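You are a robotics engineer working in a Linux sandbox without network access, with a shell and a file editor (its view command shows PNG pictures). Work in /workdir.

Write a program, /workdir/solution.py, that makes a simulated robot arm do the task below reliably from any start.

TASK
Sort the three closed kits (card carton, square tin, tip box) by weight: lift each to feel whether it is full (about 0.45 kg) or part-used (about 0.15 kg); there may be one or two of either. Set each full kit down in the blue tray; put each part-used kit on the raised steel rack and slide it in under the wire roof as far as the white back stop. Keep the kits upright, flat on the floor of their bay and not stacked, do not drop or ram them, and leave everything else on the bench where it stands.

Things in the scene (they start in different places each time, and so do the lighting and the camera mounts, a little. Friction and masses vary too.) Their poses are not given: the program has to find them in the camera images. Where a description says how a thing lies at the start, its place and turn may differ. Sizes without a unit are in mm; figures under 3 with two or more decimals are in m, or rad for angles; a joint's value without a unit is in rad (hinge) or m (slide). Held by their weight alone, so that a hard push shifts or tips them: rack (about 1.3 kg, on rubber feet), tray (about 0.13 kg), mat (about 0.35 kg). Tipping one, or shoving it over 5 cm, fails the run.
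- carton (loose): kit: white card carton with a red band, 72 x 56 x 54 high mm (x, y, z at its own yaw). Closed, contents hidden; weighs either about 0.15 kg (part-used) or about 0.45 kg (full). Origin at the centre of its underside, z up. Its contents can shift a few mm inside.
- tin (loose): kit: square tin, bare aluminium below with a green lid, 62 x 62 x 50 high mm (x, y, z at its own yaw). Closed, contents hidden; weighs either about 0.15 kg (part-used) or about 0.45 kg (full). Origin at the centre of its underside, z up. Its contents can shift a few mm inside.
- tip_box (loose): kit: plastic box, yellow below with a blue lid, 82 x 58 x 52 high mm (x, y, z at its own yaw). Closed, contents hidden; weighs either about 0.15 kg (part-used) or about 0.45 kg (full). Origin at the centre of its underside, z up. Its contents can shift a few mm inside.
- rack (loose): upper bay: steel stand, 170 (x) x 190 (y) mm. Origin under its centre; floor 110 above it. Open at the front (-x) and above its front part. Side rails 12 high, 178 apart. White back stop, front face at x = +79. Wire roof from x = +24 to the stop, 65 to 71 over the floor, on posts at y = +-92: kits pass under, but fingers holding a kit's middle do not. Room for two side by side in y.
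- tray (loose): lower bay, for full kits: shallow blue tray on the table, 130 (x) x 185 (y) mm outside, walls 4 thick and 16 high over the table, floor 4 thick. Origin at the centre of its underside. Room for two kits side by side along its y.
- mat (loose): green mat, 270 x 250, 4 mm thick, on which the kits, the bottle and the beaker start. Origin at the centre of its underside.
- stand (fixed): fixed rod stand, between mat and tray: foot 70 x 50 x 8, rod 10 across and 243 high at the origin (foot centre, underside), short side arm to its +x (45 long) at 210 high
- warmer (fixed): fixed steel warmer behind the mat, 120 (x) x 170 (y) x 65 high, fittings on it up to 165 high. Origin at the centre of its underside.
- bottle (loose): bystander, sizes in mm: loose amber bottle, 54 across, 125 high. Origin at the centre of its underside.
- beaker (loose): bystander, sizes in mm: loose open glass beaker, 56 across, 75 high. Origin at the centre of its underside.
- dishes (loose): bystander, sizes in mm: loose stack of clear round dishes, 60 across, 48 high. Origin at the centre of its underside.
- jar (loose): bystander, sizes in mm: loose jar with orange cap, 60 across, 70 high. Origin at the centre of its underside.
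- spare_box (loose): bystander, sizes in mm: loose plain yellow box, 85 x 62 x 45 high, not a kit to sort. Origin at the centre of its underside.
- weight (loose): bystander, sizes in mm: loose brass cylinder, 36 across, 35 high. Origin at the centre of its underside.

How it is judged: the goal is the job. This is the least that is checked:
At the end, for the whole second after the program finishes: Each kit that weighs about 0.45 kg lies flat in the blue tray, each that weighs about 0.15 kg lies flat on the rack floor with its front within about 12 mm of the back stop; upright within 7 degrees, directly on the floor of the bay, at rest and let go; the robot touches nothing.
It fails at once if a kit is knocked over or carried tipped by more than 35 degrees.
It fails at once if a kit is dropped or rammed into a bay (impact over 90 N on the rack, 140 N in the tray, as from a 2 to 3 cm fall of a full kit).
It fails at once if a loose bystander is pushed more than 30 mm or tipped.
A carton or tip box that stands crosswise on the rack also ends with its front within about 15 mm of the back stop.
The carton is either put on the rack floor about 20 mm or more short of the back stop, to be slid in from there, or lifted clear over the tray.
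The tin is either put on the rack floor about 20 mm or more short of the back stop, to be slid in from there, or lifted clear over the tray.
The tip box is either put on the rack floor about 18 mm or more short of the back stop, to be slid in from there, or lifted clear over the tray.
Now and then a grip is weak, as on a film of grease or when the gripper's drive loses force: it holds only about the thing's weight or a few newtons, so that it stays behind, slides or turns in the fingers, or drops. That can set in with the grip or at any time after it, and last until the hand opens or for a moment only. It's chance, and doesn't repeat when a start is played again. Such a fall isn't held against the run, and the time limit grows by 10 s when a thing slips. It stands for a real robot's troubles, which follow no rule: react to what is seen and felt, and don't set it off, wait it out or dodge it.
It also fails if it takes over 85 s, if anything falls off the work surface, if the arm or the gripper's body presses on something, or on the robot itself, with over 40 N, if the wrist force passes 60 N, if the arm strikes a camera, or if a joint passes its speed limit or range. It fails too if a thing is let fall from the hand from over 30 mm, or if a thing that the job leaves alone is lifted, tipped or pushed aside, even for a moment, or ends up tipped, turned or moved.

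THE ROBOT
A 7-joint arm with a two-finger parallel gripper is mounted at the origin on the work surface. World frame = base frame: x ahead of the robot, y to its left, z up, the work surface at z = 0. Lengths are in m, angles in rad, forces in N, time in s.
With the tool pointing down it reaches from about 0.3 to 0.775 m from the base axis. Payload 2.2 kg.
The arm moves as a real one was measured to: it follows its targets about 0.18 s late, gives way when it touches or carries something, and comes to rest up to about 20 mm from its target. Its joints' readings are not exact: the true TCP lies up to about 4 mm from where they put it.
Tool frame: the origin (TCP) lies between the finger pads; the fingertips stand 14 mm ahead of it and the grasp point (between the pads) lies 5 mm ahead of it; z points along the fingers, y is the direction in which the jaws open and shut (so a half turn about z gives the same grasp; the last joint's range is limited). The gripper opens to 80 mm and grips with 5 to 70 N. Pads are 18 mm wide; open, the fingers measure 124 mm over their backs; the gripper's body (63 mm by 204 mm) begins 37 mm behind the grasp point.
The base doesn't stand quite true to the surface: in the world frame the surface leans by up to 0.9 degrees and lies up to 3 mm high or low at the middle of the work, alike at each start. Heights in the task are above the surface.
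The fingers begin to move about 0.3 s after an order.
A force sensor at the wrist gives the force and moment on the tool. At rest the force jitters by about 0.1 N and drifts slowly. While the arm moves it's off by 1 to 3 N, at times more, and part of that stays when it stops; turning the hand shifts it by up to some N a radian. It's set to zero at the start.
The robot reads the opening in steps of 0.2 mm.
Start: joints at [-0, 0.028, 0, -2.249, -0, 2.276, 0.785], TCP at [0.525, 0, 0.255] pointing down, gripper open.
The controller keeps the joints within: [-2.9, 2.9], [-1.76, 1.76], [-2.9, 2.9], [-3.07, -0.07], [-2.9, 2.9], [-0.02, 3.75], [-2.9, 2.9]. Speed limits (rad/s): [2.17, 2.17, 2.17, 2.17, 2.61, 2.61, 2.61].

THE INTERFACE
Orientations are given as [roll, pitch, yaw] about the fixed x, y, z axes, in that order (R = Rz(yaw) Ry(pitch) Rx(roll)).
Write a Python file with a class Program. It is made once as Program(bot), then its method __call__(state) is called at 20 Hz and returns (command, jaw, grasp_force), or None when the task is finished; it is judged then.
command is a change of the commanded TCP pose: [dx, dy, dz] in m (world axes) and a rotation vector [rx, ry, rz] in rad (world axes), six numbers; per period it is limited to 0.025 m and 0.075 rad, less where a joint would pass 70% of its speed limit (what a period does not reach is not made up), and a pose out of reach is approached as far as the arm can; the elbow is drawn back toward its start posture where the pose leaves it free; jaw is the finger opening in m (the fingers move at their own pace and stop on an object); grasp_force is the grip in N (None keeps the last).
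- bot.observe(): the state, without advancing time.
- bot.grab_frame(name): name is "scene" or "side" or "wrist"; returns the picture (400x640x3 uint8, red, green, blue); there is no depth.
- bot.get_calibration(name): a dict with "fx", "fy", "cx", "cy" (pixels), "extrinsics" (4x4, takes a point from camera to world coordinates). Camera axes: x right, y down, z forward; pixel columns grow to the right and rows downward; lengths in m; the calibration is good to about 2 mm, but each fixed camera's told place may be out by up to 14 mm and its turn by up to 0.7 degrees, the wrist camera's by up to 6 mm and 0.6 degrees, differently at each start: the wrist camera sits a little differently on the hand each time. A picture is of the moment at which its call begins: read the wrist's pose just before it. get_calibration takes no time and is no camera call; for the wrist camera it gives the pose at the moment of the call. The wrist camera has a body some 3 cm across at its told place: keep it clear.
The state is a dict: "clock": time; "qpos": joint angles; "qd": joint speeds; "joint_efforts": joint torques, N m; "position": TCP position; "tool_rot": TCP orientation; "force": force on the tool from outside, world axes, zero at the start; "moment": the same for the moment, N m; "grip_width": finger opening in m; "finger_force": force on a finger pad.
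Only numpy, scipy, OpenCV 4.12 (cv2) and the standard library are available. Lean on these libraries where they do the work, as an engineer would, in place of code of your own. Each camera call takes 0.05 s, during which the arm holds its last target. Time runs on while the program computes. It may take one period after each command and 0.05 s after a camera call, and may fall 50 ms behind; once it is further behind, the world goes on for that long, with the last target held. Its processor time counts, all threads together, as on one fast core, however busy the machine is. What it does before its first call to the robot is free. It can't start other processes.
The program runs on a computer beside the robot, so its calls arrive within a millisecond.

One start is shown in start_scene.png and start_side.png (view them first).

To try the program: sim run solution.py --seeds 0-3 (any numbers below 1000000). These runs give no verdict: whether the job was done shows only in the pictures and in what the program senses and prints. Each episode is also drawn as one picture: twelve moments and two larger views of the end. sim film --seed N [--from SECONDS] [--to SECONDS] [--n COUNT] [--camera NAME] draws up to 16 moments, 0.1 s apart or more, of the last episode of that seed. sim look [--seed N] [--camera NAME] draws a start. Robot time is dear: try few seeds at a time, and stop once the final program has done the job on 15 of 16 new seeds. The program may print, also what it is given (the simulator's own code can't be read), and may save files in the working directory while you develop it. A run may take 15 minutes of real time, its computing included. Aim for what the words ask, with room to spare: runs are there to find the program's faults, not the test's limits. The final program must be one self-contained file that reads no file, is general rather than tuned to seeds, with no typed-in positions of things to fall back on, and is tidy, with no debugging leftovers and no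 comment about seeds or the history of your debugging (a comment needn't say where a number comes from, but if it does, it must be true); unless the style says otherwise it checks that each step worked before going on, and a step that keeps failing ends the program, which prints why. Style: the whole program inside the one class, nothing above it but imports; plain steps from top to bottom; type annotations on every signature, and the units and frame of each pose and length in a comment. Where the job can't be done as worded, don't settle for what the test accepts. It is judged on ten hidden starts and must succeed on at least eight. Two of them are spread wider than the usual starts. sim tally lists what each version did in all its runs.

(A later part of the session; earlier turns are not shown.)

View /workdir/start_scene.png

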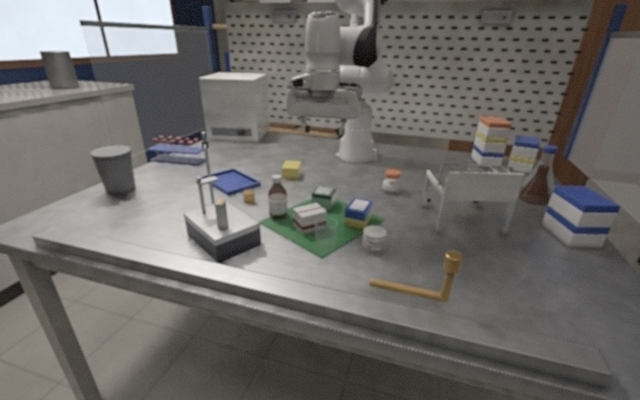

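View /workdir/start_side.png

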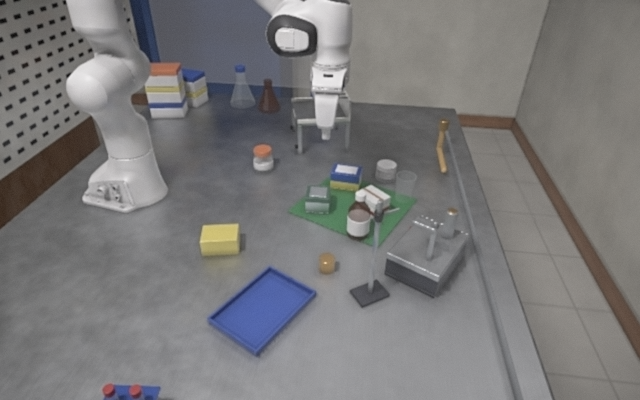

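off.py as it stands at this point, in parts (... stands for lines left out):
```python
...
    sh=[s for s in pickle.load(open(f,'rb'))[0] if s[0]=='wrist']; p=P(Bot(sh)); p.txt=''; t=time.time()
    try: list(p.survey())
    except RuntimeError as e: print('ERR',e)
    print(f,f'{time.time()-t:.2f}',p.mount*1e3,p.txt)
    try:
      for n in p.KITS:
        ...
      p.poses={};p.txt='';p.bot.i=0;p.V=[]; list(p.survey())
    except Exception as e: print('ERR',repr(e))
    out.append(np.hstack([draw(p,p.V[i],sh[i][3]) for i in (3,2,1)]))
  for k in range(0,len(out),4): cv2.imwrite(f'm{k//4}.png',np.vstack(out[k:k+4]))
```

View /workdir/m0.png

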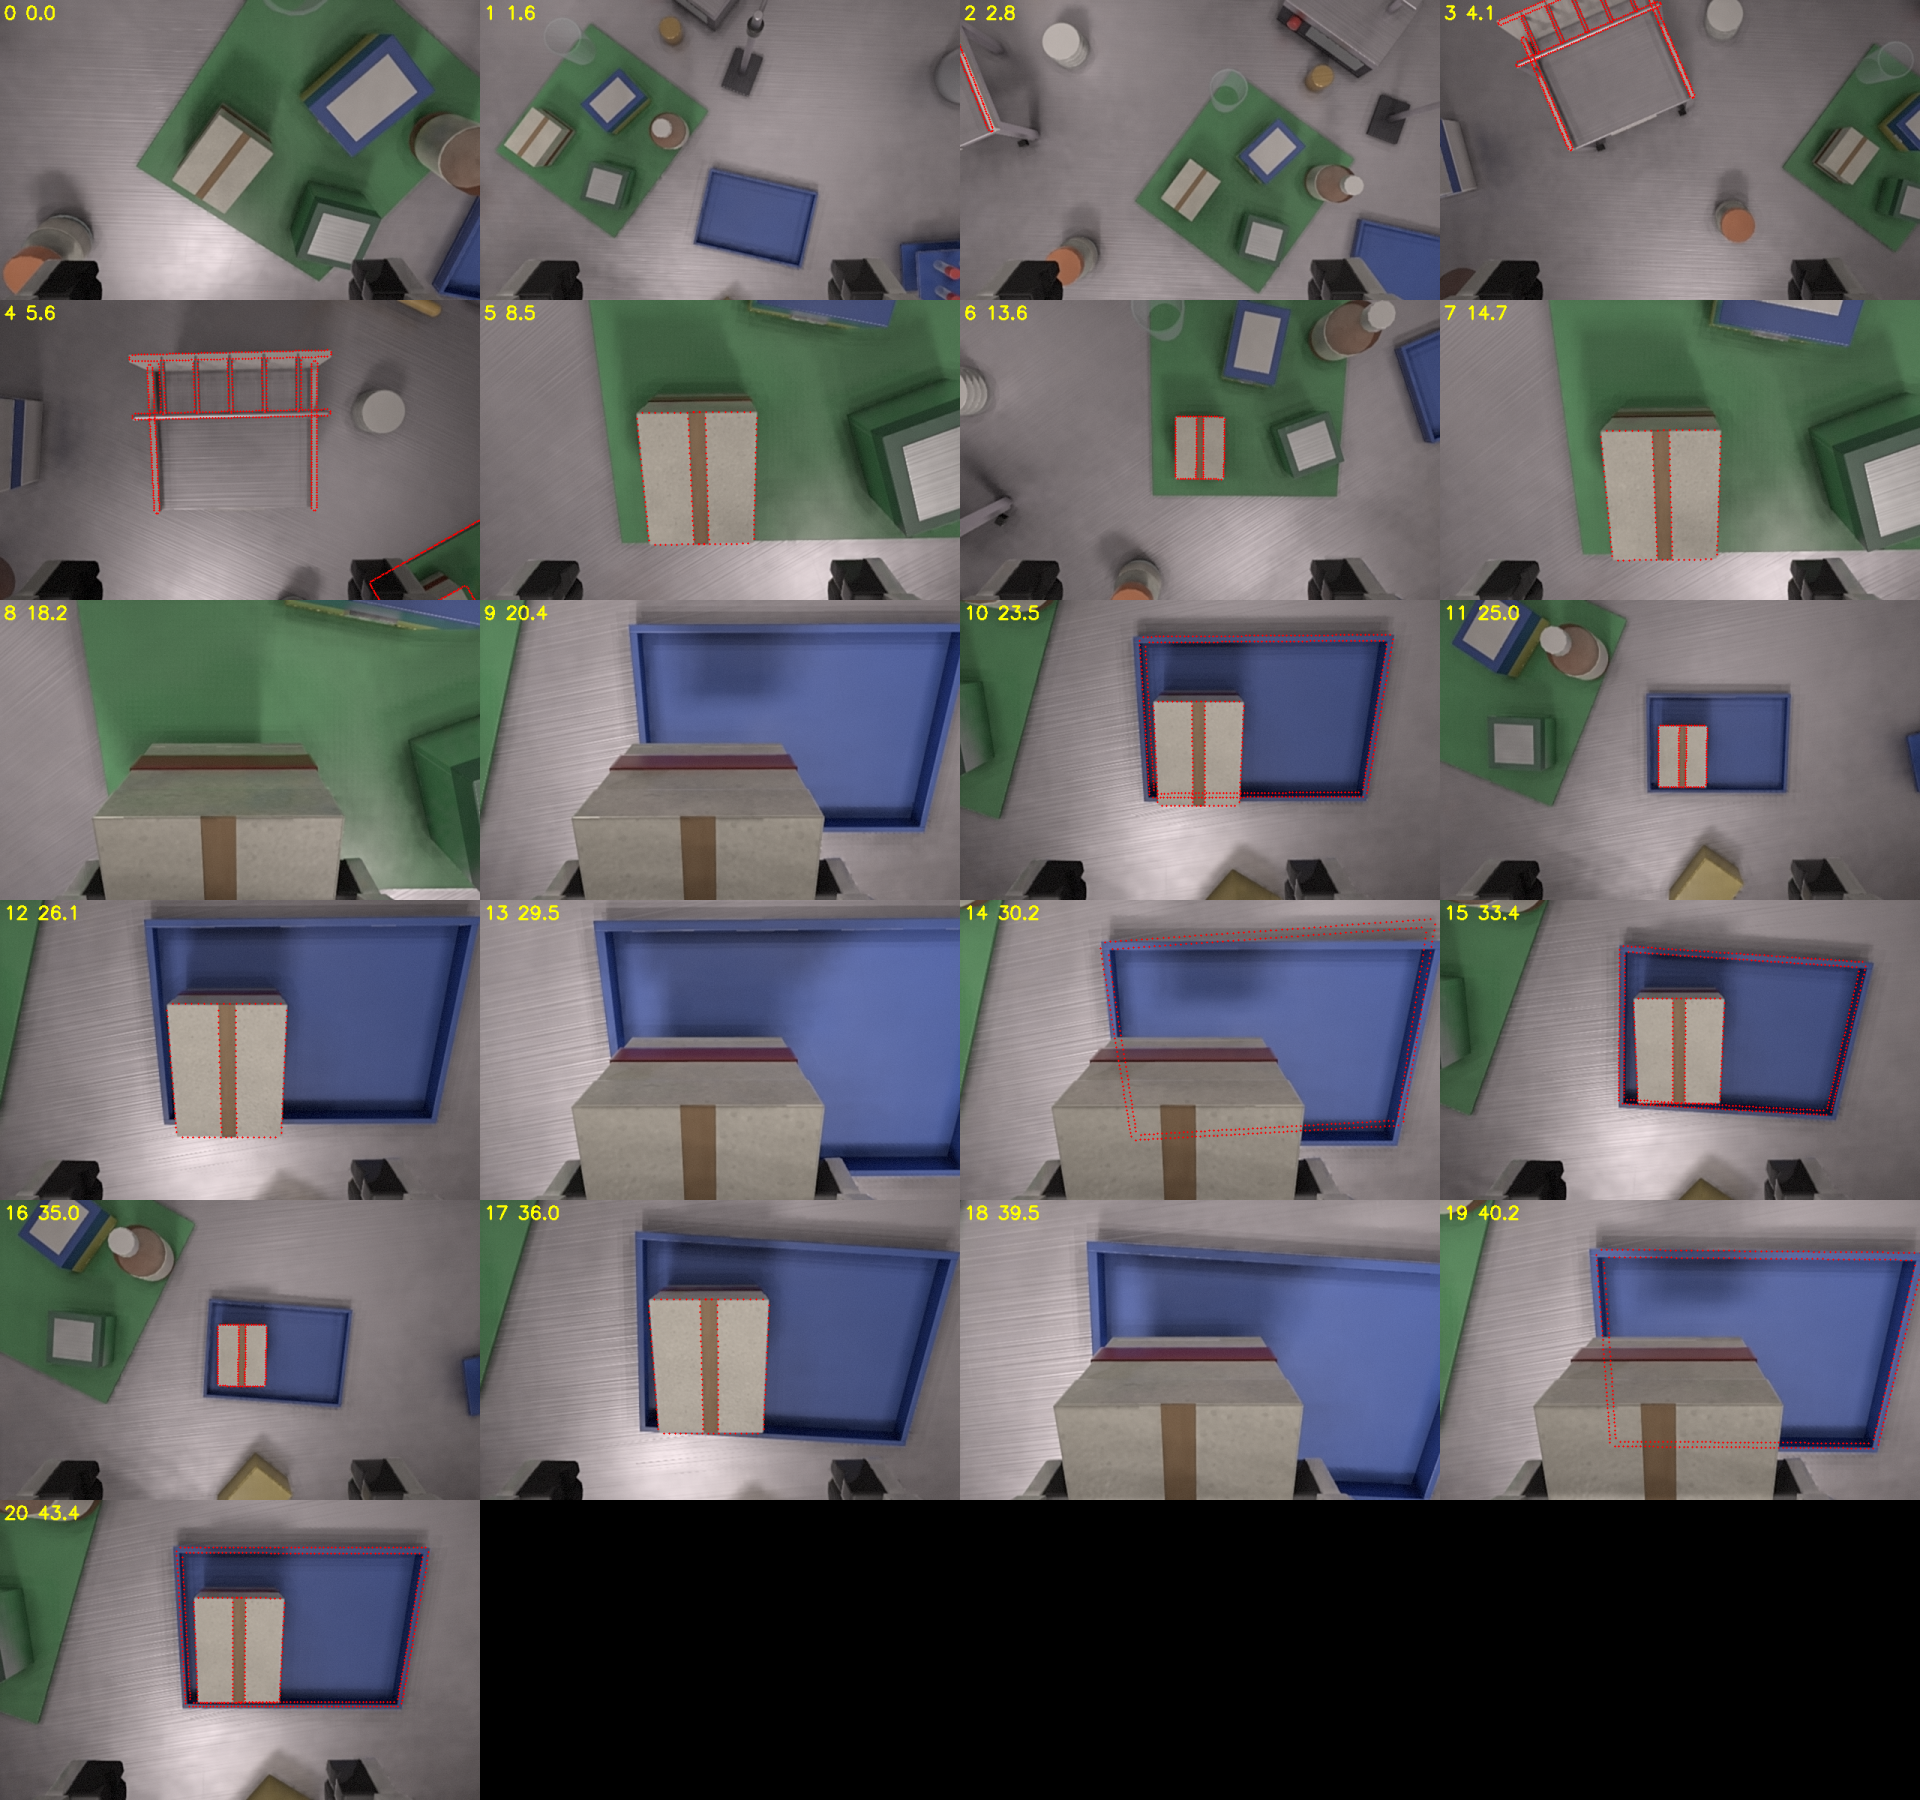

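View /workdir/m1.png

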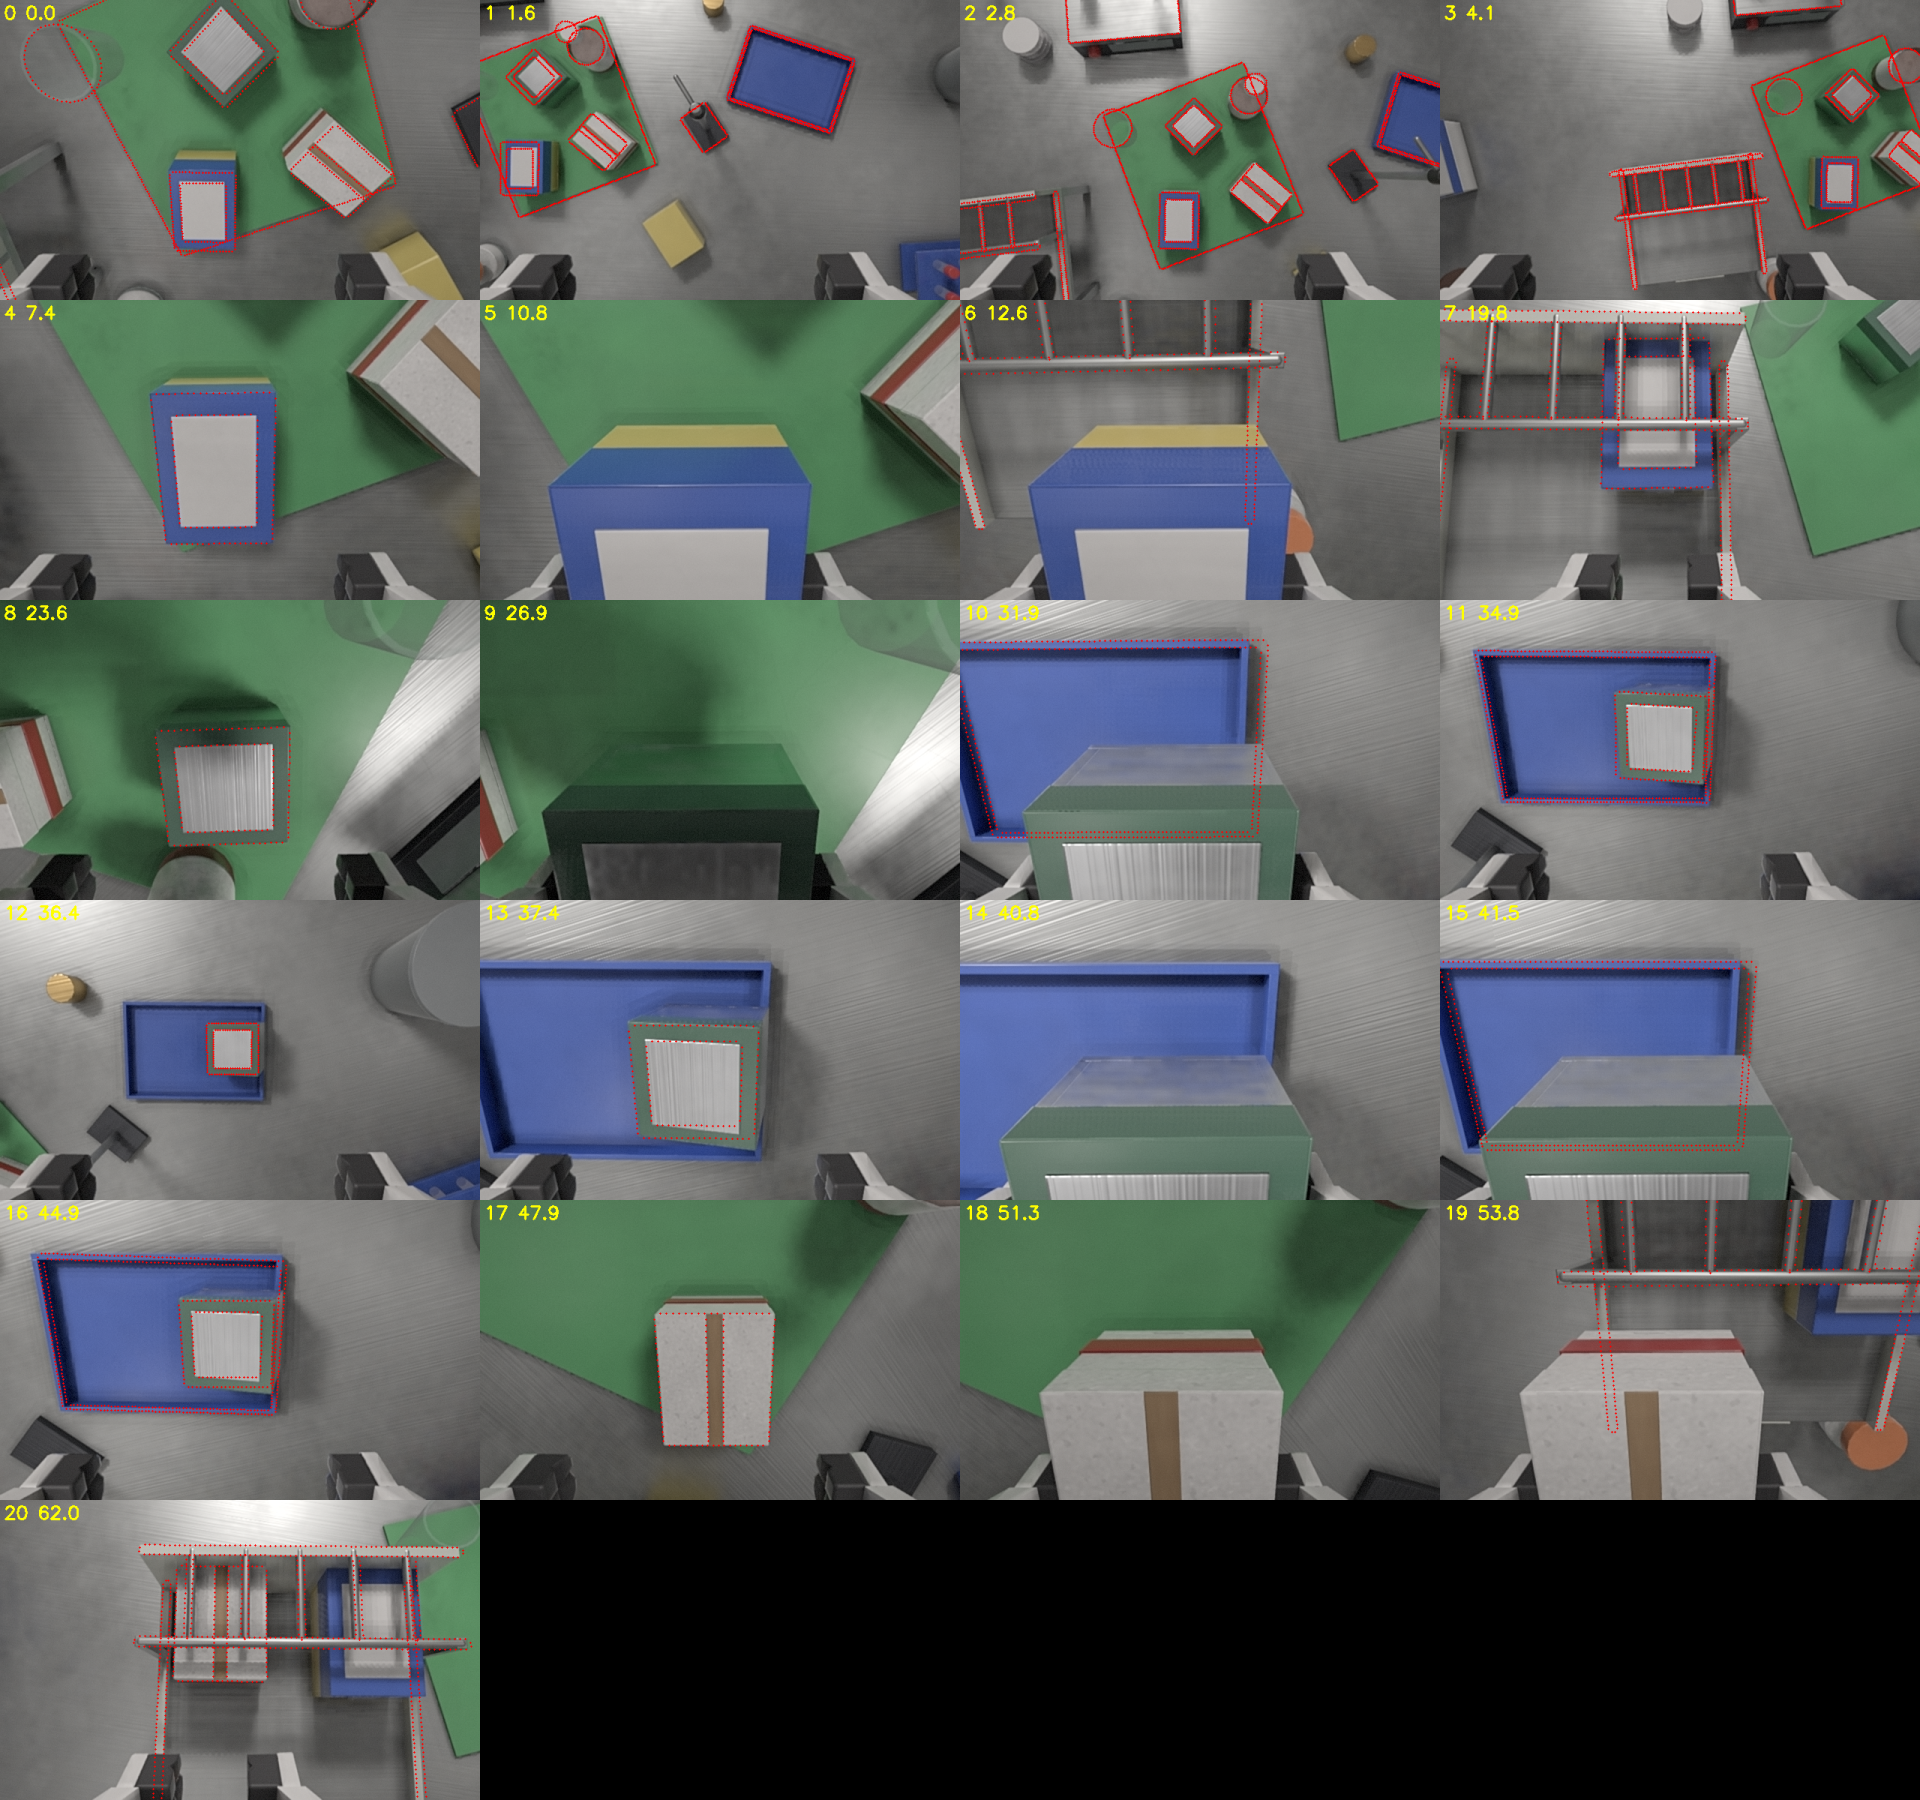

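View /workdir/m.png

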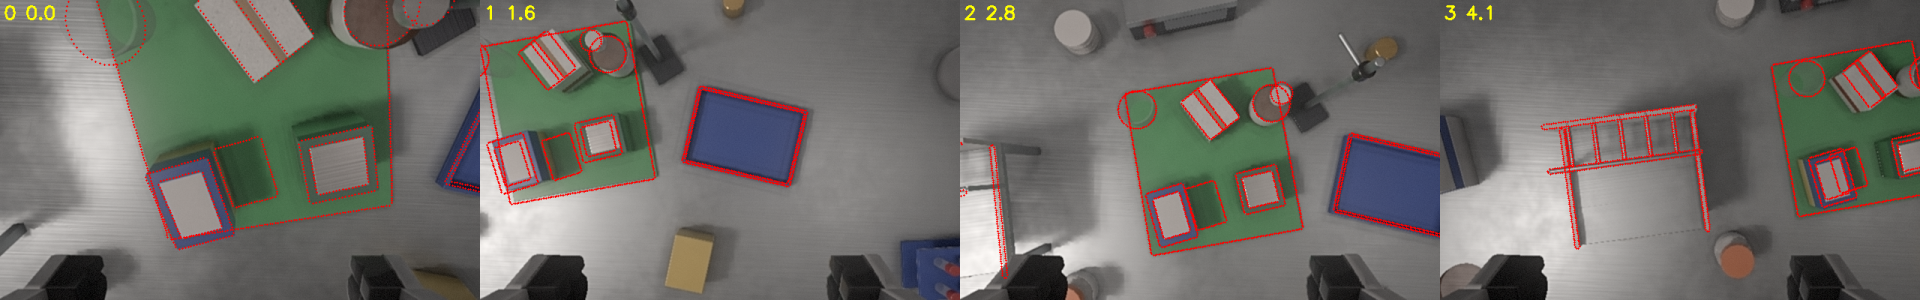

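```bash
cd /workdir; cat > e5.py <<'E'
from ed import *
between('    def sort(','    # ------------------------------------------------------------------ planning','''    def sort(self, name: str) -> Steps:
        """Take one kit from wherever it stands to where it belongs."""
        if not self.has_arrived(name):
            if self.plan_grasp(name).room < self.ROOM:
                yield from self.nudge_clear(name)
            yield from self.grip(name)
            yield from self.lift_and_weigh(name)
            yield from self.set_down(name)
        if self.bay_of[name] == "rack":
            yield from self.slide_in(name)
        else:
            yield from self.check_tray(name)

    def nudge_clear(self, name: str) -> Steps:
        """Push a hemmed-in kit along, with the back of a finger, to where it can be gripped."""
        start, end, expected = self.plan_nudge(name)
        self.unmoved.discard(name)
        self.jaw = 0.0
        yield from self.travel(start + [0, 0, 0.04, 0, 0])
        yield from self.settle(0.003)
        if (yield from self.move(start, speed=0.1, stop=self.force_change(5.0))):
            raise self.Setback("touched something on the way down")
        yield from self.settle(0.003)
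        if (yield from self.move(end, speed=0.09, stop=self.force_change(15.0))):
            raise self.Setback("stuck while being nudged")
        yield from self.wait(0.2)
        self.poses[name] = expected
        back = (start - end) / np.linalg.norm(start - end)
        yield from self.move(end + 0.008 * back + [0, 0, 0.05, 0, 0], speed=0.2)

    def grip(self, name: str) -> Steps:
        """Look at the kit from close above, then close the fingers across its width."""
        grasp = self.plan_grasp(name)
        self.jaw = grasp.opening
        yield from self.travel(grasp.pose + [0, 0, 0.085, 0, 0], name)
        yield from self.settle(0.004)
        before = self.poses[name]
        self.look_again(name, self.snap())
        if name in self.unmoved:  # the things on the mat were surveyed together and share this error
            self.unmoved.remove(name)
            for other in self.unmoved & self.poses.keys():
                self.poses[other][:3] += (self.poses[name] - before)[:3]

        grasp = self.plan_grasp(name)
        if grasp.room < self.ROOM / 2:
            raise self.Setback("no room for the hand")
        self.jaw = grasp.opening
        yield from self.move(np.r_[grasp.pose[:2], self.ref[2] - 0.015, grasp.pose[3:]])
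        yield from self.await_jaw()
        if (yield from self.move(grasp.pose, speed=0.12, stop=self.force_change(5.0))):
            raise self.Setback("touched something on the way down")
        yield from self.settle(0.0015)
        self.unloaded = yield from self.mean_force()

        self.jaw = 0.0
        width = self.KITS[name][1]
        for _ in range(30):
            yield self.tick()
            if self.state["grip_width"] < width + 0.002:
                break
        yield from self.wait(0.15)
        if abs(self.state["grip_width"] - width) > 0.004:
            raise self.Setback(f"gripped {self.state['grip_width']:.3f} m, not {width:.3f} m")
        if self.grip_is_weak():
            raise self.Setback("the grip is weak")
        self.held_width = self.state["grip_width"]
        self.in_hand = self.relative(self.hand_pose(), self.poses[name]) * [1, 0, 1, 0, 0]

    def lift_and_weigh(self, name: str) -> Steps:
        """Lift the gripped kit just clear and pick its bay; put it back if the hold is poor."""
        rest = self.ref
        weak = yield from self.move(rest + [0, 0, 0.04, 0, 0], speed=0.1, stop=self.grip_is_weak)
        if not weak:
            yield from self.wait(0.4)
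            weight = (self.unloaded - (yield from self.mean_force()))[2]
            print(f"{name}: weighs {weight:.2f} N")
            full = weight > (self.LIGHT + self.FULL) / 2
            clear_cut = abs(weight - (self.LIGHT + self.FULL) / 2) > 0.5 and weight > self.LIGHT / 4
            if self.hold_is_good(name, self.snap()) and (clear_cut or name in self.bay_of):
                if clear_cut:
                    self.bay_of[name] = "tray" if full else "rack"
                return
        yield from self.lower(rest, self.FULL)
        raise self.Setback("put back: poorly held, or its weight unclear")

    def set_down(self, name: str) -> Steps:
        """Carry the held kit to a free place in its bay, lower it until it bears, and let go."""
        bay = self.bay_of[name]
        yield from self.travel(self.plan_place(name) + [0, 0, 0.095, 0, 0], name)
        yield from self.settle(0.005)
        view = self.snap()
        good = self.hold_is_good(name, view)
        if good:
            self.look_again(bay, self.without_load(name, view))
        target = self.plan_place(name)
        yield from self.move(target + [0, 0, 0.03, 0, 0], speed=0.2)
        yield from self.settle(0.003)
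        touched = yield from self.lower(target, self.FULL if bay == "tray" else self.LIGHT)
        print(f"touch {(self.ref - target) * 1e3}")
        self.poses[name] = self.compose(self.hand_pose(), self.in_hand)
        if not (good and touched and self.ref[2] < target[2] + 0.01):
            raise self.Setback("not set down as planned")
        self.held_width = None
        self.jaw = self.KITS[name][1] + (0.009 if bay == "tray" else 0.016)
        yield from self.await_jaw()

    def lower(self, target: np.ndarray, weight: float) -> Steps:
        """Lower the held kit to about the target; True once something bears its weight."""
        hanging = self.state["force"][2]

        def bears() -> bool:
            return self.state["force"][2] - hanging > weight + 1.5

        if self.ref[2] > target[2] + 0.006:
            if (yield from self.move(target + [0, 0, 0.006, 0, 0], speed=0.055, stop=bears)):
                return True
        return (yield from self.creep([0, 0, -0.018], 0.02, bears))

    def check_tray(self, name: str) -> Steps:
        """Withdraw upward and see that the kit stands flat inside the tray's walls."""
        above = self.poses[name][2] + 0.18
        if self.ref[2] < above - 0.1:
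            yield from self.move(self.ref + [0, 0, 0.04, 0, 0], speed=0.12)
        yield from self.move(np.r_[self.poses[name][:2], above, self.ref[3], 0])
        yield from self.wait(0.2)
        view = self.snap()
        self.look_again("tray", view)
        self.look_again(name, view)
        if not self.flat_in_tray(name, view):
            raise self.Setback("not flat inside the tray's walls")

    def slide_in(self, name: str) -> Steps:
        """Push the kit from the rack's open front to the back stop and see that it got there."""
        length = self.KITS[name][0]
        rear, y = self.corners_in(name, "rack")[:, 0].min(), self.corners_in(name, "rack")[:, 1].mean()
        goal = self.STOP_X - length  # where its rear face should end, rack frame

        behind = self.pusher(rear - 0.012, y, 0.028)
        if self.ref[2] < behind[2] + 0.04:  # the open fingers are still beside the kit
            yield from self.move(np.r_[behind[:2], self.ref[2] + 0.008, behind[3], behind[4] / 2])
            self.jaw = 0.022
        else:
            self.jaw = 0.022
            yield from self.travel(behind + [0, 0, 0.04, 0, 0])
        if (yield from self.move(behind, speed=0.12, stop=self.force_change(5.0))):
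            raise self.Setback("touched something on the way down")
        yield from self.await_jaw()
        yield from self.settle(0.003)

        if not (yield from self.move(self.pusher(goal - 0.008, y, 0.028), speed=0.08,
                                     stop=self.force_change(4.0))):
            yield from self.wait(0.2)
            rest = (self.pusher(goal + 0.008, y, 0.028) - self.ref)[:3]
            hit = yield from self.creep(rest, 0.014, self.force_change(1.8, rest))
            print("hit", hit, (self.relative(self.pusher(goal, y, 0.028), self.hand_pose()) * 1e3))
        pushed = self.relative(self.poses["rack"], self.ref)[0] - self.relative(
            self.poses["rack"], self.pusher(goal, y, 0.028))[0] + goal
        self.poses[name] = self.compose(self.poses["rack"],
                                        [pushed + length / 2, y, self.FLOOR["rack"], 0, 0])
        yield from self.move(self.pusher(pushed - 0.025, y, 0.036))
        self.jaw = self.OPEN
        yield from self.move(self.pusher(pushed - 0.025, y, 0.15))
        yield from self.wait(0.25)

        view = self.snap()
        self.look_again("rack", view)
        model = self.models[name]  # without its front end, which is lost against the stop
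        self.look_again(name, view,
                        model._replace(edges=model.edges[model.edges[:, 0] < length / 2 - 0.015]))
        gap = self.STOP_X - np.sort(self.corners_in(name, "rack")[:, 0])[-2]
        print(f"gap {gap:.4f}")
        if gap > 0.007:
            raise self.Setback(f"{gap:.3f} m short of the back stop")

    def find_again(self, name: str) -> Steps:
        """Let go, withdraw upward and search for the kit: first here, then all over the bench."""
        x, y = self.state["position"][:2]
        self.held_width = None
        self.last_step = np.zeros(6)
        self.unmoved.discard(name)
        if self.state["finger_force"] > 0.5 and self.state["grip_width"] > 0.04:
            self.jaw = min(self.state["grip_width"] + 0.012, self.OPEN)
            yield from self.await_jaw()
        yield from self.move(self.ref + [0, 0, 0.05, 0, 0], speed=0.2)
        self.jaw = self.OPEN
        height = max(self.ref[2] + 0.1, 0.25)
        for pose in ([x, y, height, self.ref[3], 0.0], [x, y, 0.46, 0.0, 0.2], *self.LOOKOUTS):
            yield from self.move(pose)
            yield from self.wait(0.25)
            view = self.snap()
            for z in (self.FLOOR["mat"], self.poses["rack"][2] + self.FLOOR["rack"]):
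                found = self.locate(name, [view], [*pose[:2], z], 0.6 * pose[2])
                if found is not None:
                    self.poses[name] = found
                    return
        raise RuntimeError(f"cannot find the {name} standing upright")

''')
sub('''        for x, y, z, lean in ((0.43, -0.28, 0.48, 0.33), (0.48, 0.0, 0.46, 0.40),
                              (0.44, 0.29, 0.50, 0.35)):  # hand poses, world frame
            yield from self.move([x, y, z, 0.0, lean])''','''        for pose in self.LOOKOUTS:
            yield from self.move(pose)''')
sub('''    TRIES = 4''','''    # Hand poses from which the wrist camera sees the right, middle and left of the reach.
    LOOKOUTS = ((0.44, -0.28, 0.48, 0, 0.35), (0.49, 0, 0.46, 0, 0.4), (0.45, 0.29, 0.5, 0, 0.37))
    TRIES = 5''')
sub('''    class Model(NamedTuple):''','''    class Grasp(NamedTuple):
        room: float  # clearance of the open hand
        opening: float
        pose: np.ndarray

    class Model(NamedTuple):''')
sub("float(self.plan_grasp(name)[0] >= self.ROOM)","float(self.plan_grasp(name).room >= self.ROOM)")
between('    def plan_grasp(','    def safe_height','''    def has_arrived(self, name: str) -> bool:
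        """Whether a weighed kit already stands in its bay, in line and leaving room for another."""
        if name not in self.bay_of:
            return False
        bay, (length, width, _) = self.bay_of[name], self.KITS[name]
        x, y, z, yaw, _ = self.relative(self.poses[bay], self.poses[name])
        if abs(z - self.FLOOR[bay]) > 0.02 or name in self.askew:
            return False
        corners = self.corners_in(name, bay)
        last = any(self.bay_of[other] == bay for other in self.done)
        aside = last or corners[:, 1].min() > 0.005 or corners[:, 1].max() < -0.005
        if bay == "tray":
            return aside and bool(np.all(abs(corners) < [0.061, 0.0885]))
        turn = np.pi / 2 if length == width else np.pi
        in_line = abs((yaw + turn / 2) % turn - turn / 2) < 0.2
        return aside and in_line and -0.06 < x < self.STOP_X and abs(corners[:, 1]).max() < 0.089

    def plan_grasp(self, name: str, kit: Optional[np.ndarray] = None) -> Grasp:
        """The best grasp across the kit's width (with the kit at pose `kit`, if given)."""
        kit = self.poses[name] if kit is None else kit
        length, width, height = self.KITS[name]
        columns = self.obstacles(name)
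        columns = columns[self.distance_to(kit[None], columns)[:, 0] < 0.22]
        options = []
        for turn in np.arange(0, 2 * np.pi, np.pi / 2 if length == width else np.pi):
            yaw = self.reachable_yaw(kit[3] + turn, kit)
            if yaw is None:
                continue
            # Fingertips `depth` below the kit's top and `shift` along it from its middle.
            for depth, shift, opening in product((0.024, 0.017), (0, 0.006, -0.006),
                                                 (self.OPEN, width + 0.012)):
                pose = self.compose(np.r_[kit[:3], yaw, 0],
                                    [shift, 0, height - depth + self.TIP, 0, 0])
                room = self.clearance(self.hand_points(pose, opening), columns)
                merit = min(room, 0.014) + 0.4 * (depth - abs(shift) + opening) - 0.002 * abs(yaw)
                options.append((room >= self.ROOM, merit, self.Grasp(room, opening, pose)))
        return max(options, key=lambda option: option[:2])[2]

    def plan_nudge(self, name: str) -> tuple[np.ndarray, np.ndarray, np.ndarray]:
        """The best straight push that frees the kit: the hand's start and end, and the kit's end."""
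        kit, size = self.poses[name], self.KITS[name]
        columns = self.obstacles(name)
        beside = columns[self.distance_to(kit[None], columns)[:, 0] > 0]  # not what it stands on
        options = []
        for side in range(4):
            heading = kit[3] + side * np.pi / 2
            along = np.array([np.cos(heading), np.sin(heading), 0, 0, 0])
            for distance in (0.02, 0.035, 0.05, 0.07, 0.09, 0.12):
                moved = kit + distance * along
                room = self.clearance(self.place(self.sole(name), moved), beside)
                if room < self.ROOM:
                    break
                room = min(room, self.plan_grasp(name, moved).room)
                for turn in (-np.pi / 2, np.pi / 2):
                    yaw = self.reachable_yaw(heading + turn, kit)
                    if yaw is None or room < self.ROOM:
                        continue
                    # A shut finger's back is 0.020 from the TCP; it starts 0.012 short of the kit.
                    start = np.r_[kit[:2], kit[2] + 0.032 + self.TIP, yaw, 0]
                    start -= (size[side % 2] / 2 + 0.020 + 0.012) * along
                    end = start + (distance + 0.012) * along
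                    hand = [self.hand_points(pose, 0.0) for pose in np.linspace(start, end, 4)]
                    least = min(room, self.clearance(np.vstack(hand), columns))
                    merit = (min(least, 0.02) - 0.05 * distance - 0.002 * abs(yaw)
                             - 0.05 * np.linalg.norm(moved[:2] - self.poses["mat"][:2]))
                    if least >= self.ROOM / 2:
                        options.append((merit, start, end, moved))
        if not options:
            raise RuntimeError(f"no room to grip or to nudge the {name}")
        return max(options, key=lambda option: option[0])[1:]

    def plan_place(self, name: str) -> np.ndarray:
        """Hand pose that stands the held kit in the freer half of its bay."""
        bay, (length, width, _) = self.bay_of[name], self.KITS[name]
        columns = self.obstacles(name, bay)
        y = 0.077 - width / 2  # 0.012 from the side wall or rail, bay frame
        if bay == "tray":
            spots = product((0, 0.008, -0.008), (y, -y), (0, np.pi))
        else:
            spots = product([0.008 - length / 2], (y, -y), [0])  # its front just short of the roof
        options = []
        for x, y, turn in spots:
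            kit = self.compose(self.poses[bay], [x, y, self.FLOOR[bay], turn, 0])
            yaw = self.reachable_yaw(kit[3], kit)
            if yaw is None:
                continue
            pose = self.compose(np.r_[kit[:3], yaw, 0], -self.in_hand)
            points = [self.hand_points(pose, width + 0.01), self.place(self.sole(name), kit)]
            if bay == "rack":  # the way to the back stop must be free too
                points.append(self.place(self.sole(name) + [0.07, 0, 0], kit))
            room = self.clearance(np.vstack(points), columns)
            merit = (min(room, 0.02) - 0.002 * abs(yaw - self.ref[3])
                     - 0.01 * np.linalg.norm(pose[:2] - self.ref[:2]) - 0.3 * abs(x))
            options.append((merit, room, pose))
        _, room, pose = max(options, key=lambda option: option[0])
        print(f"place room {room:.4f}")
        return pose

    def pusher(self, x: float, y: float, height: float) -> np.ndarray:
        """Hand pose with the fingertips' leading edge at x, y (rack frame), this high over its floor.

        The hand leans back to keep its body from under the roof, but less near the robot's base,
        where the elbow cannot fold any further.
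        """
        pose = self.compose(self.poses["rack"], [x, y, self.FLOOR["rack"] + height, 0, 0])
        lean = np.clip(6 * (np.hypot(*pose[:2]) - 0.33), 0.1, 0.48)
        c, s = np.cos(lean), np.sin(lean)
        return self.compose(pose, [-0.009 * c - self.TIP * s, 0, self.TIP * c - 0.009 * s, 0, lean])

''')
sub("from typing import","from itertools import product\nfrom typing import")
sub("points[:, 2] - columns[:, 6:]).min()","points[:, 2] - columns[:, 6:]).min(initial=1.0)")
sub('''        self.done = set()
''','''        self.unloaded = np.zeros(3)  # wrist force just before the last grip
        self.askew = set()  # kits last seen not standing flat
        self.done = set()
''')
between('    def check_hold(','    def without_load','''    def hold_is_good(self, name: str, view: View) -> bool:
        """Whether the grip is firm and the kit is seen to sit in the fingers as it was gripped."""
        model, hand = self.models[name], self.hand_pose()
        front = model.edges[model.edges[:, 0] == model.edges[:, 0].max()]
        model = model._replace(edges=np.vstack([model.edges, front * [1, 1, 0, 1, 1]]))
        guess = np.r_[self.compose(hand, self.in_hand)[:4], hand[4]]
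        pose, support = self.refine(model, view, guess, (0.005, 0.003, 0.005, 0.02, 0.03))
        print("hold", (pose - guess) * 1e3, round(support, 2))
        return (support > 0.7 and np.linalg.norm((pose - guess)[:3]) < 0.007
                and abs(pose[4] - guess[4]) < 0.1 and not self.grip_is_weak())

    def flat_in_tray(self, name: str, view: View) -> bool:
        """Whether the kit is seen to stand level within the tray's walls."""
        pose, _ = self.refine(self.models[name], view, np.r_[self.poses[name], 0],
                              (0.05, 0.05, 0.01, 0.5, 0.3, 0.3))
        corners = self.corners_in(name, "tray")
        print("tray", abs(corners).max(0) * 1e3, (pose[2] - self.poses["tray"][2]) * 1e3, pose[4:])
        flat = np.hypot(*pose[4:]) < 0.1 and bool(np.all(abs(corners) < [0.062, 0.0895]))
        self.askew = self.askew - {name} if flat else self.askew | {name}
        return flat

''')
sub('''    def mean_force(''','''    def grip_is_weak(self) -> bool:
        return self.state["finger_force"] < 0.4 * self.GRIP

    def mean_force(''')
between('''        """Take points from a pose's own frame''','    def compose','''        """Take points from a pose's own frame to its parent frame. A sixth entry is a roll."""
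        roll = pose[5] if len(pose) > 5 else 0.0
        turn = Rotation.from_euler("xyz", [roll, -pose[4], pose[3]]).as_matrix()
        return points @ turn.T + pose[:3]

''')
sub('''        model = model or self.models[name]
''','''        model = model or self.models[name]
        if name == "tray":  # go by its blue outline alone, which shadows do not change
            blue = np.outer(model.hue, model.hue) / (model.hue @ model.hue)
            views = [view._replace(colour=cv2.transform(view.colour, blue)) for view in views]
''')
sub('[box(130, 185, 16), box(122, 177, 16)]','[box(130, 185, 16)]')
sub('''blue / 0.2, box(116, 171, 16), box(160, 215, 0))''','''blue / 0.2, box(120, 175, 16), box(160, 215, 0))''')
sub('''model([box(70, 50, 8)],''','''model([box(70, 50, 8), ring(10, 243), ring(20, 218), box(34, 4, 212, 30)],''')
sub('''dark / 0.2, box(56''','''(dark - 2 * green) / 0.2, box(56''')
sub('("jar", middle, 0.26, None), ("spare_box", middle, 0.26, None)','("jar", middle, 0.34, None), ("spare_box", middle, 0.34, None)')
sub('np.arange(-1.5, 1.6, 0.15)','np.arange(-1.5, 1.6, 0.1)')
E
python3 e5.py; cp -r runs runs_a; cat > replay.py <<'E'
# re-run perception on saved pictures
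from off import *
out=[]
for f in sys.argv[1:]:
    d=pickle.load(open(f,'rb')); sh=[s for s in d[0] if s[0]=='wrist']; p=P(Bot(sh)); p.txt=''; t=time.time()
    try: list(p.survey())
    except RuntimeError as e: print('ERR',e)
    print(f,f'{time.time()-t:.2f}',p.txt[p.txt.find('|tray'):])
    out.append(np.hstack([draw(p,p.V[i],sh[i][3]) for i in (3,2,1)]))
    if len(d)>2:
      for k,n,c,q,sup in d[2]:
        if n=='tray' and k>4:
            p.bot.i=k; v=Program.snap(p); p.state=sh[k][1]
            if p.state['finger_force']>10: v.clear[175:,70:480]=0
            p.txt=''; p.look_again('tray',v); print('   ',k,p.poses['tray'][:3]*1e3,round(p.poses['tray'][3],3),p.txt)
for k in range(0,len(out),4): cv2.imwrite(f'm{k//4}.png',np.vstack(out[k:k+4]))
E
OMP_NUM_THREADS=1 python3 replay.py runs_a/seed{6,7,8,9}.pkl data2/seed{3,4,5,10,11,12,13,14}.pkl
```

View /workdir/m0.png

```text
runs_a/seed6.pkl 1.68 |tray p4.67 u1.00 |stand p5.48 u0.83 |beaker u0.93 |jar p0.63 p1.78 u1.00 |spare_box p-1.28 p0.47 p0.10 p-0.04 p-0.02 p-0.26 NONE |warmer p-1.25 p-0.37 p-1.03 p-1.39 p5.79 u0.74
    9 [ 363.9 -336.7   -4.4] -0.208  |tray p2.20 u1.00
    10 [ 362.3 -338.6   -0.1] -0.212  |tray p5.24 u0.89
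    14 [ 363.9 -337.2   -0.2] -0.208  |tray p5.30 u1.00
    15 [ 362.3 -338.6   -0.2] -0.211  |tray p5.69 u1.00
    19 [ 363.9 -337.1   -0.2] -0.208  |tray p5.37 u1.00
    20 [ 362.3 -338.5   -0.2] -0.21  |tray p5.47 u1.00
runs_a/seed7.pkl 1.64 |tray p5.31 u0.98 |stand p4.88 u0.70 |beaker u0.84 |jar p0.40 p-0.27 p0.76 p0.04 p1.00 p-0.02 p0.04 NONE |spare_box p-1.79 p0.31 p-0.02 p-0.01 p1.65 u1.00 |warmer p6.90 u1.00
    10 [ 593.1 -410.6   -2. ] -0.305  |tray p5.63 u0.75
    11 [ 597.4 -394.7   -0.8] -0.314  |tray p6.37 u0.89
    15 [ 595.  -405.3   -0.8] -0.305  |tray p5.54 u0.83
    16 [ 597.6 -394.5   -0.6] -0.315  |tray p6.32 u0.88
runs_a/seed8.pkl 1.43 |tray p4.15 u0.97 |stand p5.32 u0.85 |beaker u0.69 |jar p1.84 u1.00 |spare_box p-1.19 p1.76 u1.00 |warmer p-0.20 p-0.10 p-0.17 p-1.63 p-2.24 p-2.70 NONE
    6 [ 349.8 -400.2   -9.6] -0.359  |tray p4.99 u0.96
    7 [ 350.1 -398.1   -6.2] -0.367  |tray p4.33 u1.00
    10 [ 350.1 -398.1   -6.2] -0.367  |tray p-0.03 p-4.81 NONE
    11 [ 351.8 -399.4   -1.1] -0.366  |tray p5.00 u0.79
runs_a/seed9.pkl 1.46 |tray p3.81 u1.00 |stand p-4.78 p3.84 u0.80 |beaker u0.91 |jar p0.57 p2.01 u0.93 |spare_box p-0.70 p0.16 p-0.01 p1.65 u1.00 |warmer p-2.12 p-0.45 p-2.08 p-1.41 p-2.13 p0.09 NONE
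data2/seed3.pkl 1.52 |tray p4.82 u0.81 |stand p3.62 u0.80 |beaker u0.95 |jar p0.36 p-0.68 p0.82 p-0.51 p0.01 p-0.01 p-0.22 u0.35 NONE |spare_box p-1.38 p-0.02 p0.01 p0.30 p-0.01 p-0.24 u0.78 |warmer p5.59 u1.00
data2/seed4.pkl 1.48 |tray p4.11 u0.99 |stand p3.41 u0.73 |beaker u0.95 |jar p0.42 p1.62 u0.94 |spare_box p-1.13 p0.02 p0.24 p-0.16 p0.22 p-0.19 p-0.01 NONE |warmer p-1.99 p-2.08 p-2.05 p0.05 p-0.13 p-0.06 u0.89
data2/seed5.pkl 1.47 |tray p5.07 u0.89 |stand p3.54 u0.82 |beaker u0.98 |jar p0.00 p0.42 p-0.10 p0.36 p0.42 p0.59 p-0.08 u0.07 NONE |spare_box p-1.28 p0.24 p0.28 p-0.13 p1.76 u1.00 |warmer p0.18 p-0.08 p0.15 p-2.52 p-2.53 p-2.72 u0.95
data2/seed10.pkl 1.52 |tray p5.03 u1.00 |stand p2.70 u0.80 |beaker u0.93 |jar p0.68 p-0.48 p0.55 p0.93 p-0.54 p1.76 u0.91 |spare_box p-1.36 p0.42 p-0.05 p-0.04 p-0.10 p0.19 u0.84 |warmer p0.01 p-0.10 p0.40 p-1.95 p-0.04 p-0.01 u0.41 NONE
data2/seed11.pkl 1.55 |tray p5.63 u0.82 |stand p5.56 u0.60 |beaker u0.89 |jar p0.68 p0.85 p-0.01 p0.06 p0.93 p0.00 p-0.95 NONE |spare_box p-1.51 p-0.06 p0.43 p-0.04 p1.47 u1.00 |warmer p-2.39 p-2.42 p0.01 p-0.07 p0.04 p-0.14 u0.99
data2/seed12.pkl 1.58 |tray p4.47 u0.94 |stand p2.96 u0.95 |beaker u0.95 |jar p0.74 p0.09 p0.55 p-0.17 p1.01 u0.41 p-0.67 NONE |spare_box p-1.60 p-0.08 p0.01 p0.36 p0.10 p-0.11 p-0.18 u0.98 |warmer p5.61 u0.99
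data2/seed13.pkl 1.53 |tray p4.50 u1.00 |stand p5.18 u0.88 |beaker u0.93 |jar p0.47 p0.61 p0.09 p-0.08 p-0.97 p0.24 p-0.04 NONE |spare_box p-1.00 p0.28 p-0.13 p-0.02 p-0.03 p-0.27 NONE |warmer p4.08 u0.90
data2/seed14.pkl 1.51 |tray p3.98 u1.00 |stand p3.61 u0.80 |beaker u0.73 |jar p0.39 p0.68 p0.06 p-0.58 p0.85 p0.00 p-0.27 NONE |spare_box p-1.28 p-0.12 p0.23 p0.07 p-0.02 p1.72 u0.92 |warmer p-0.62 p2.79 u1.00
```

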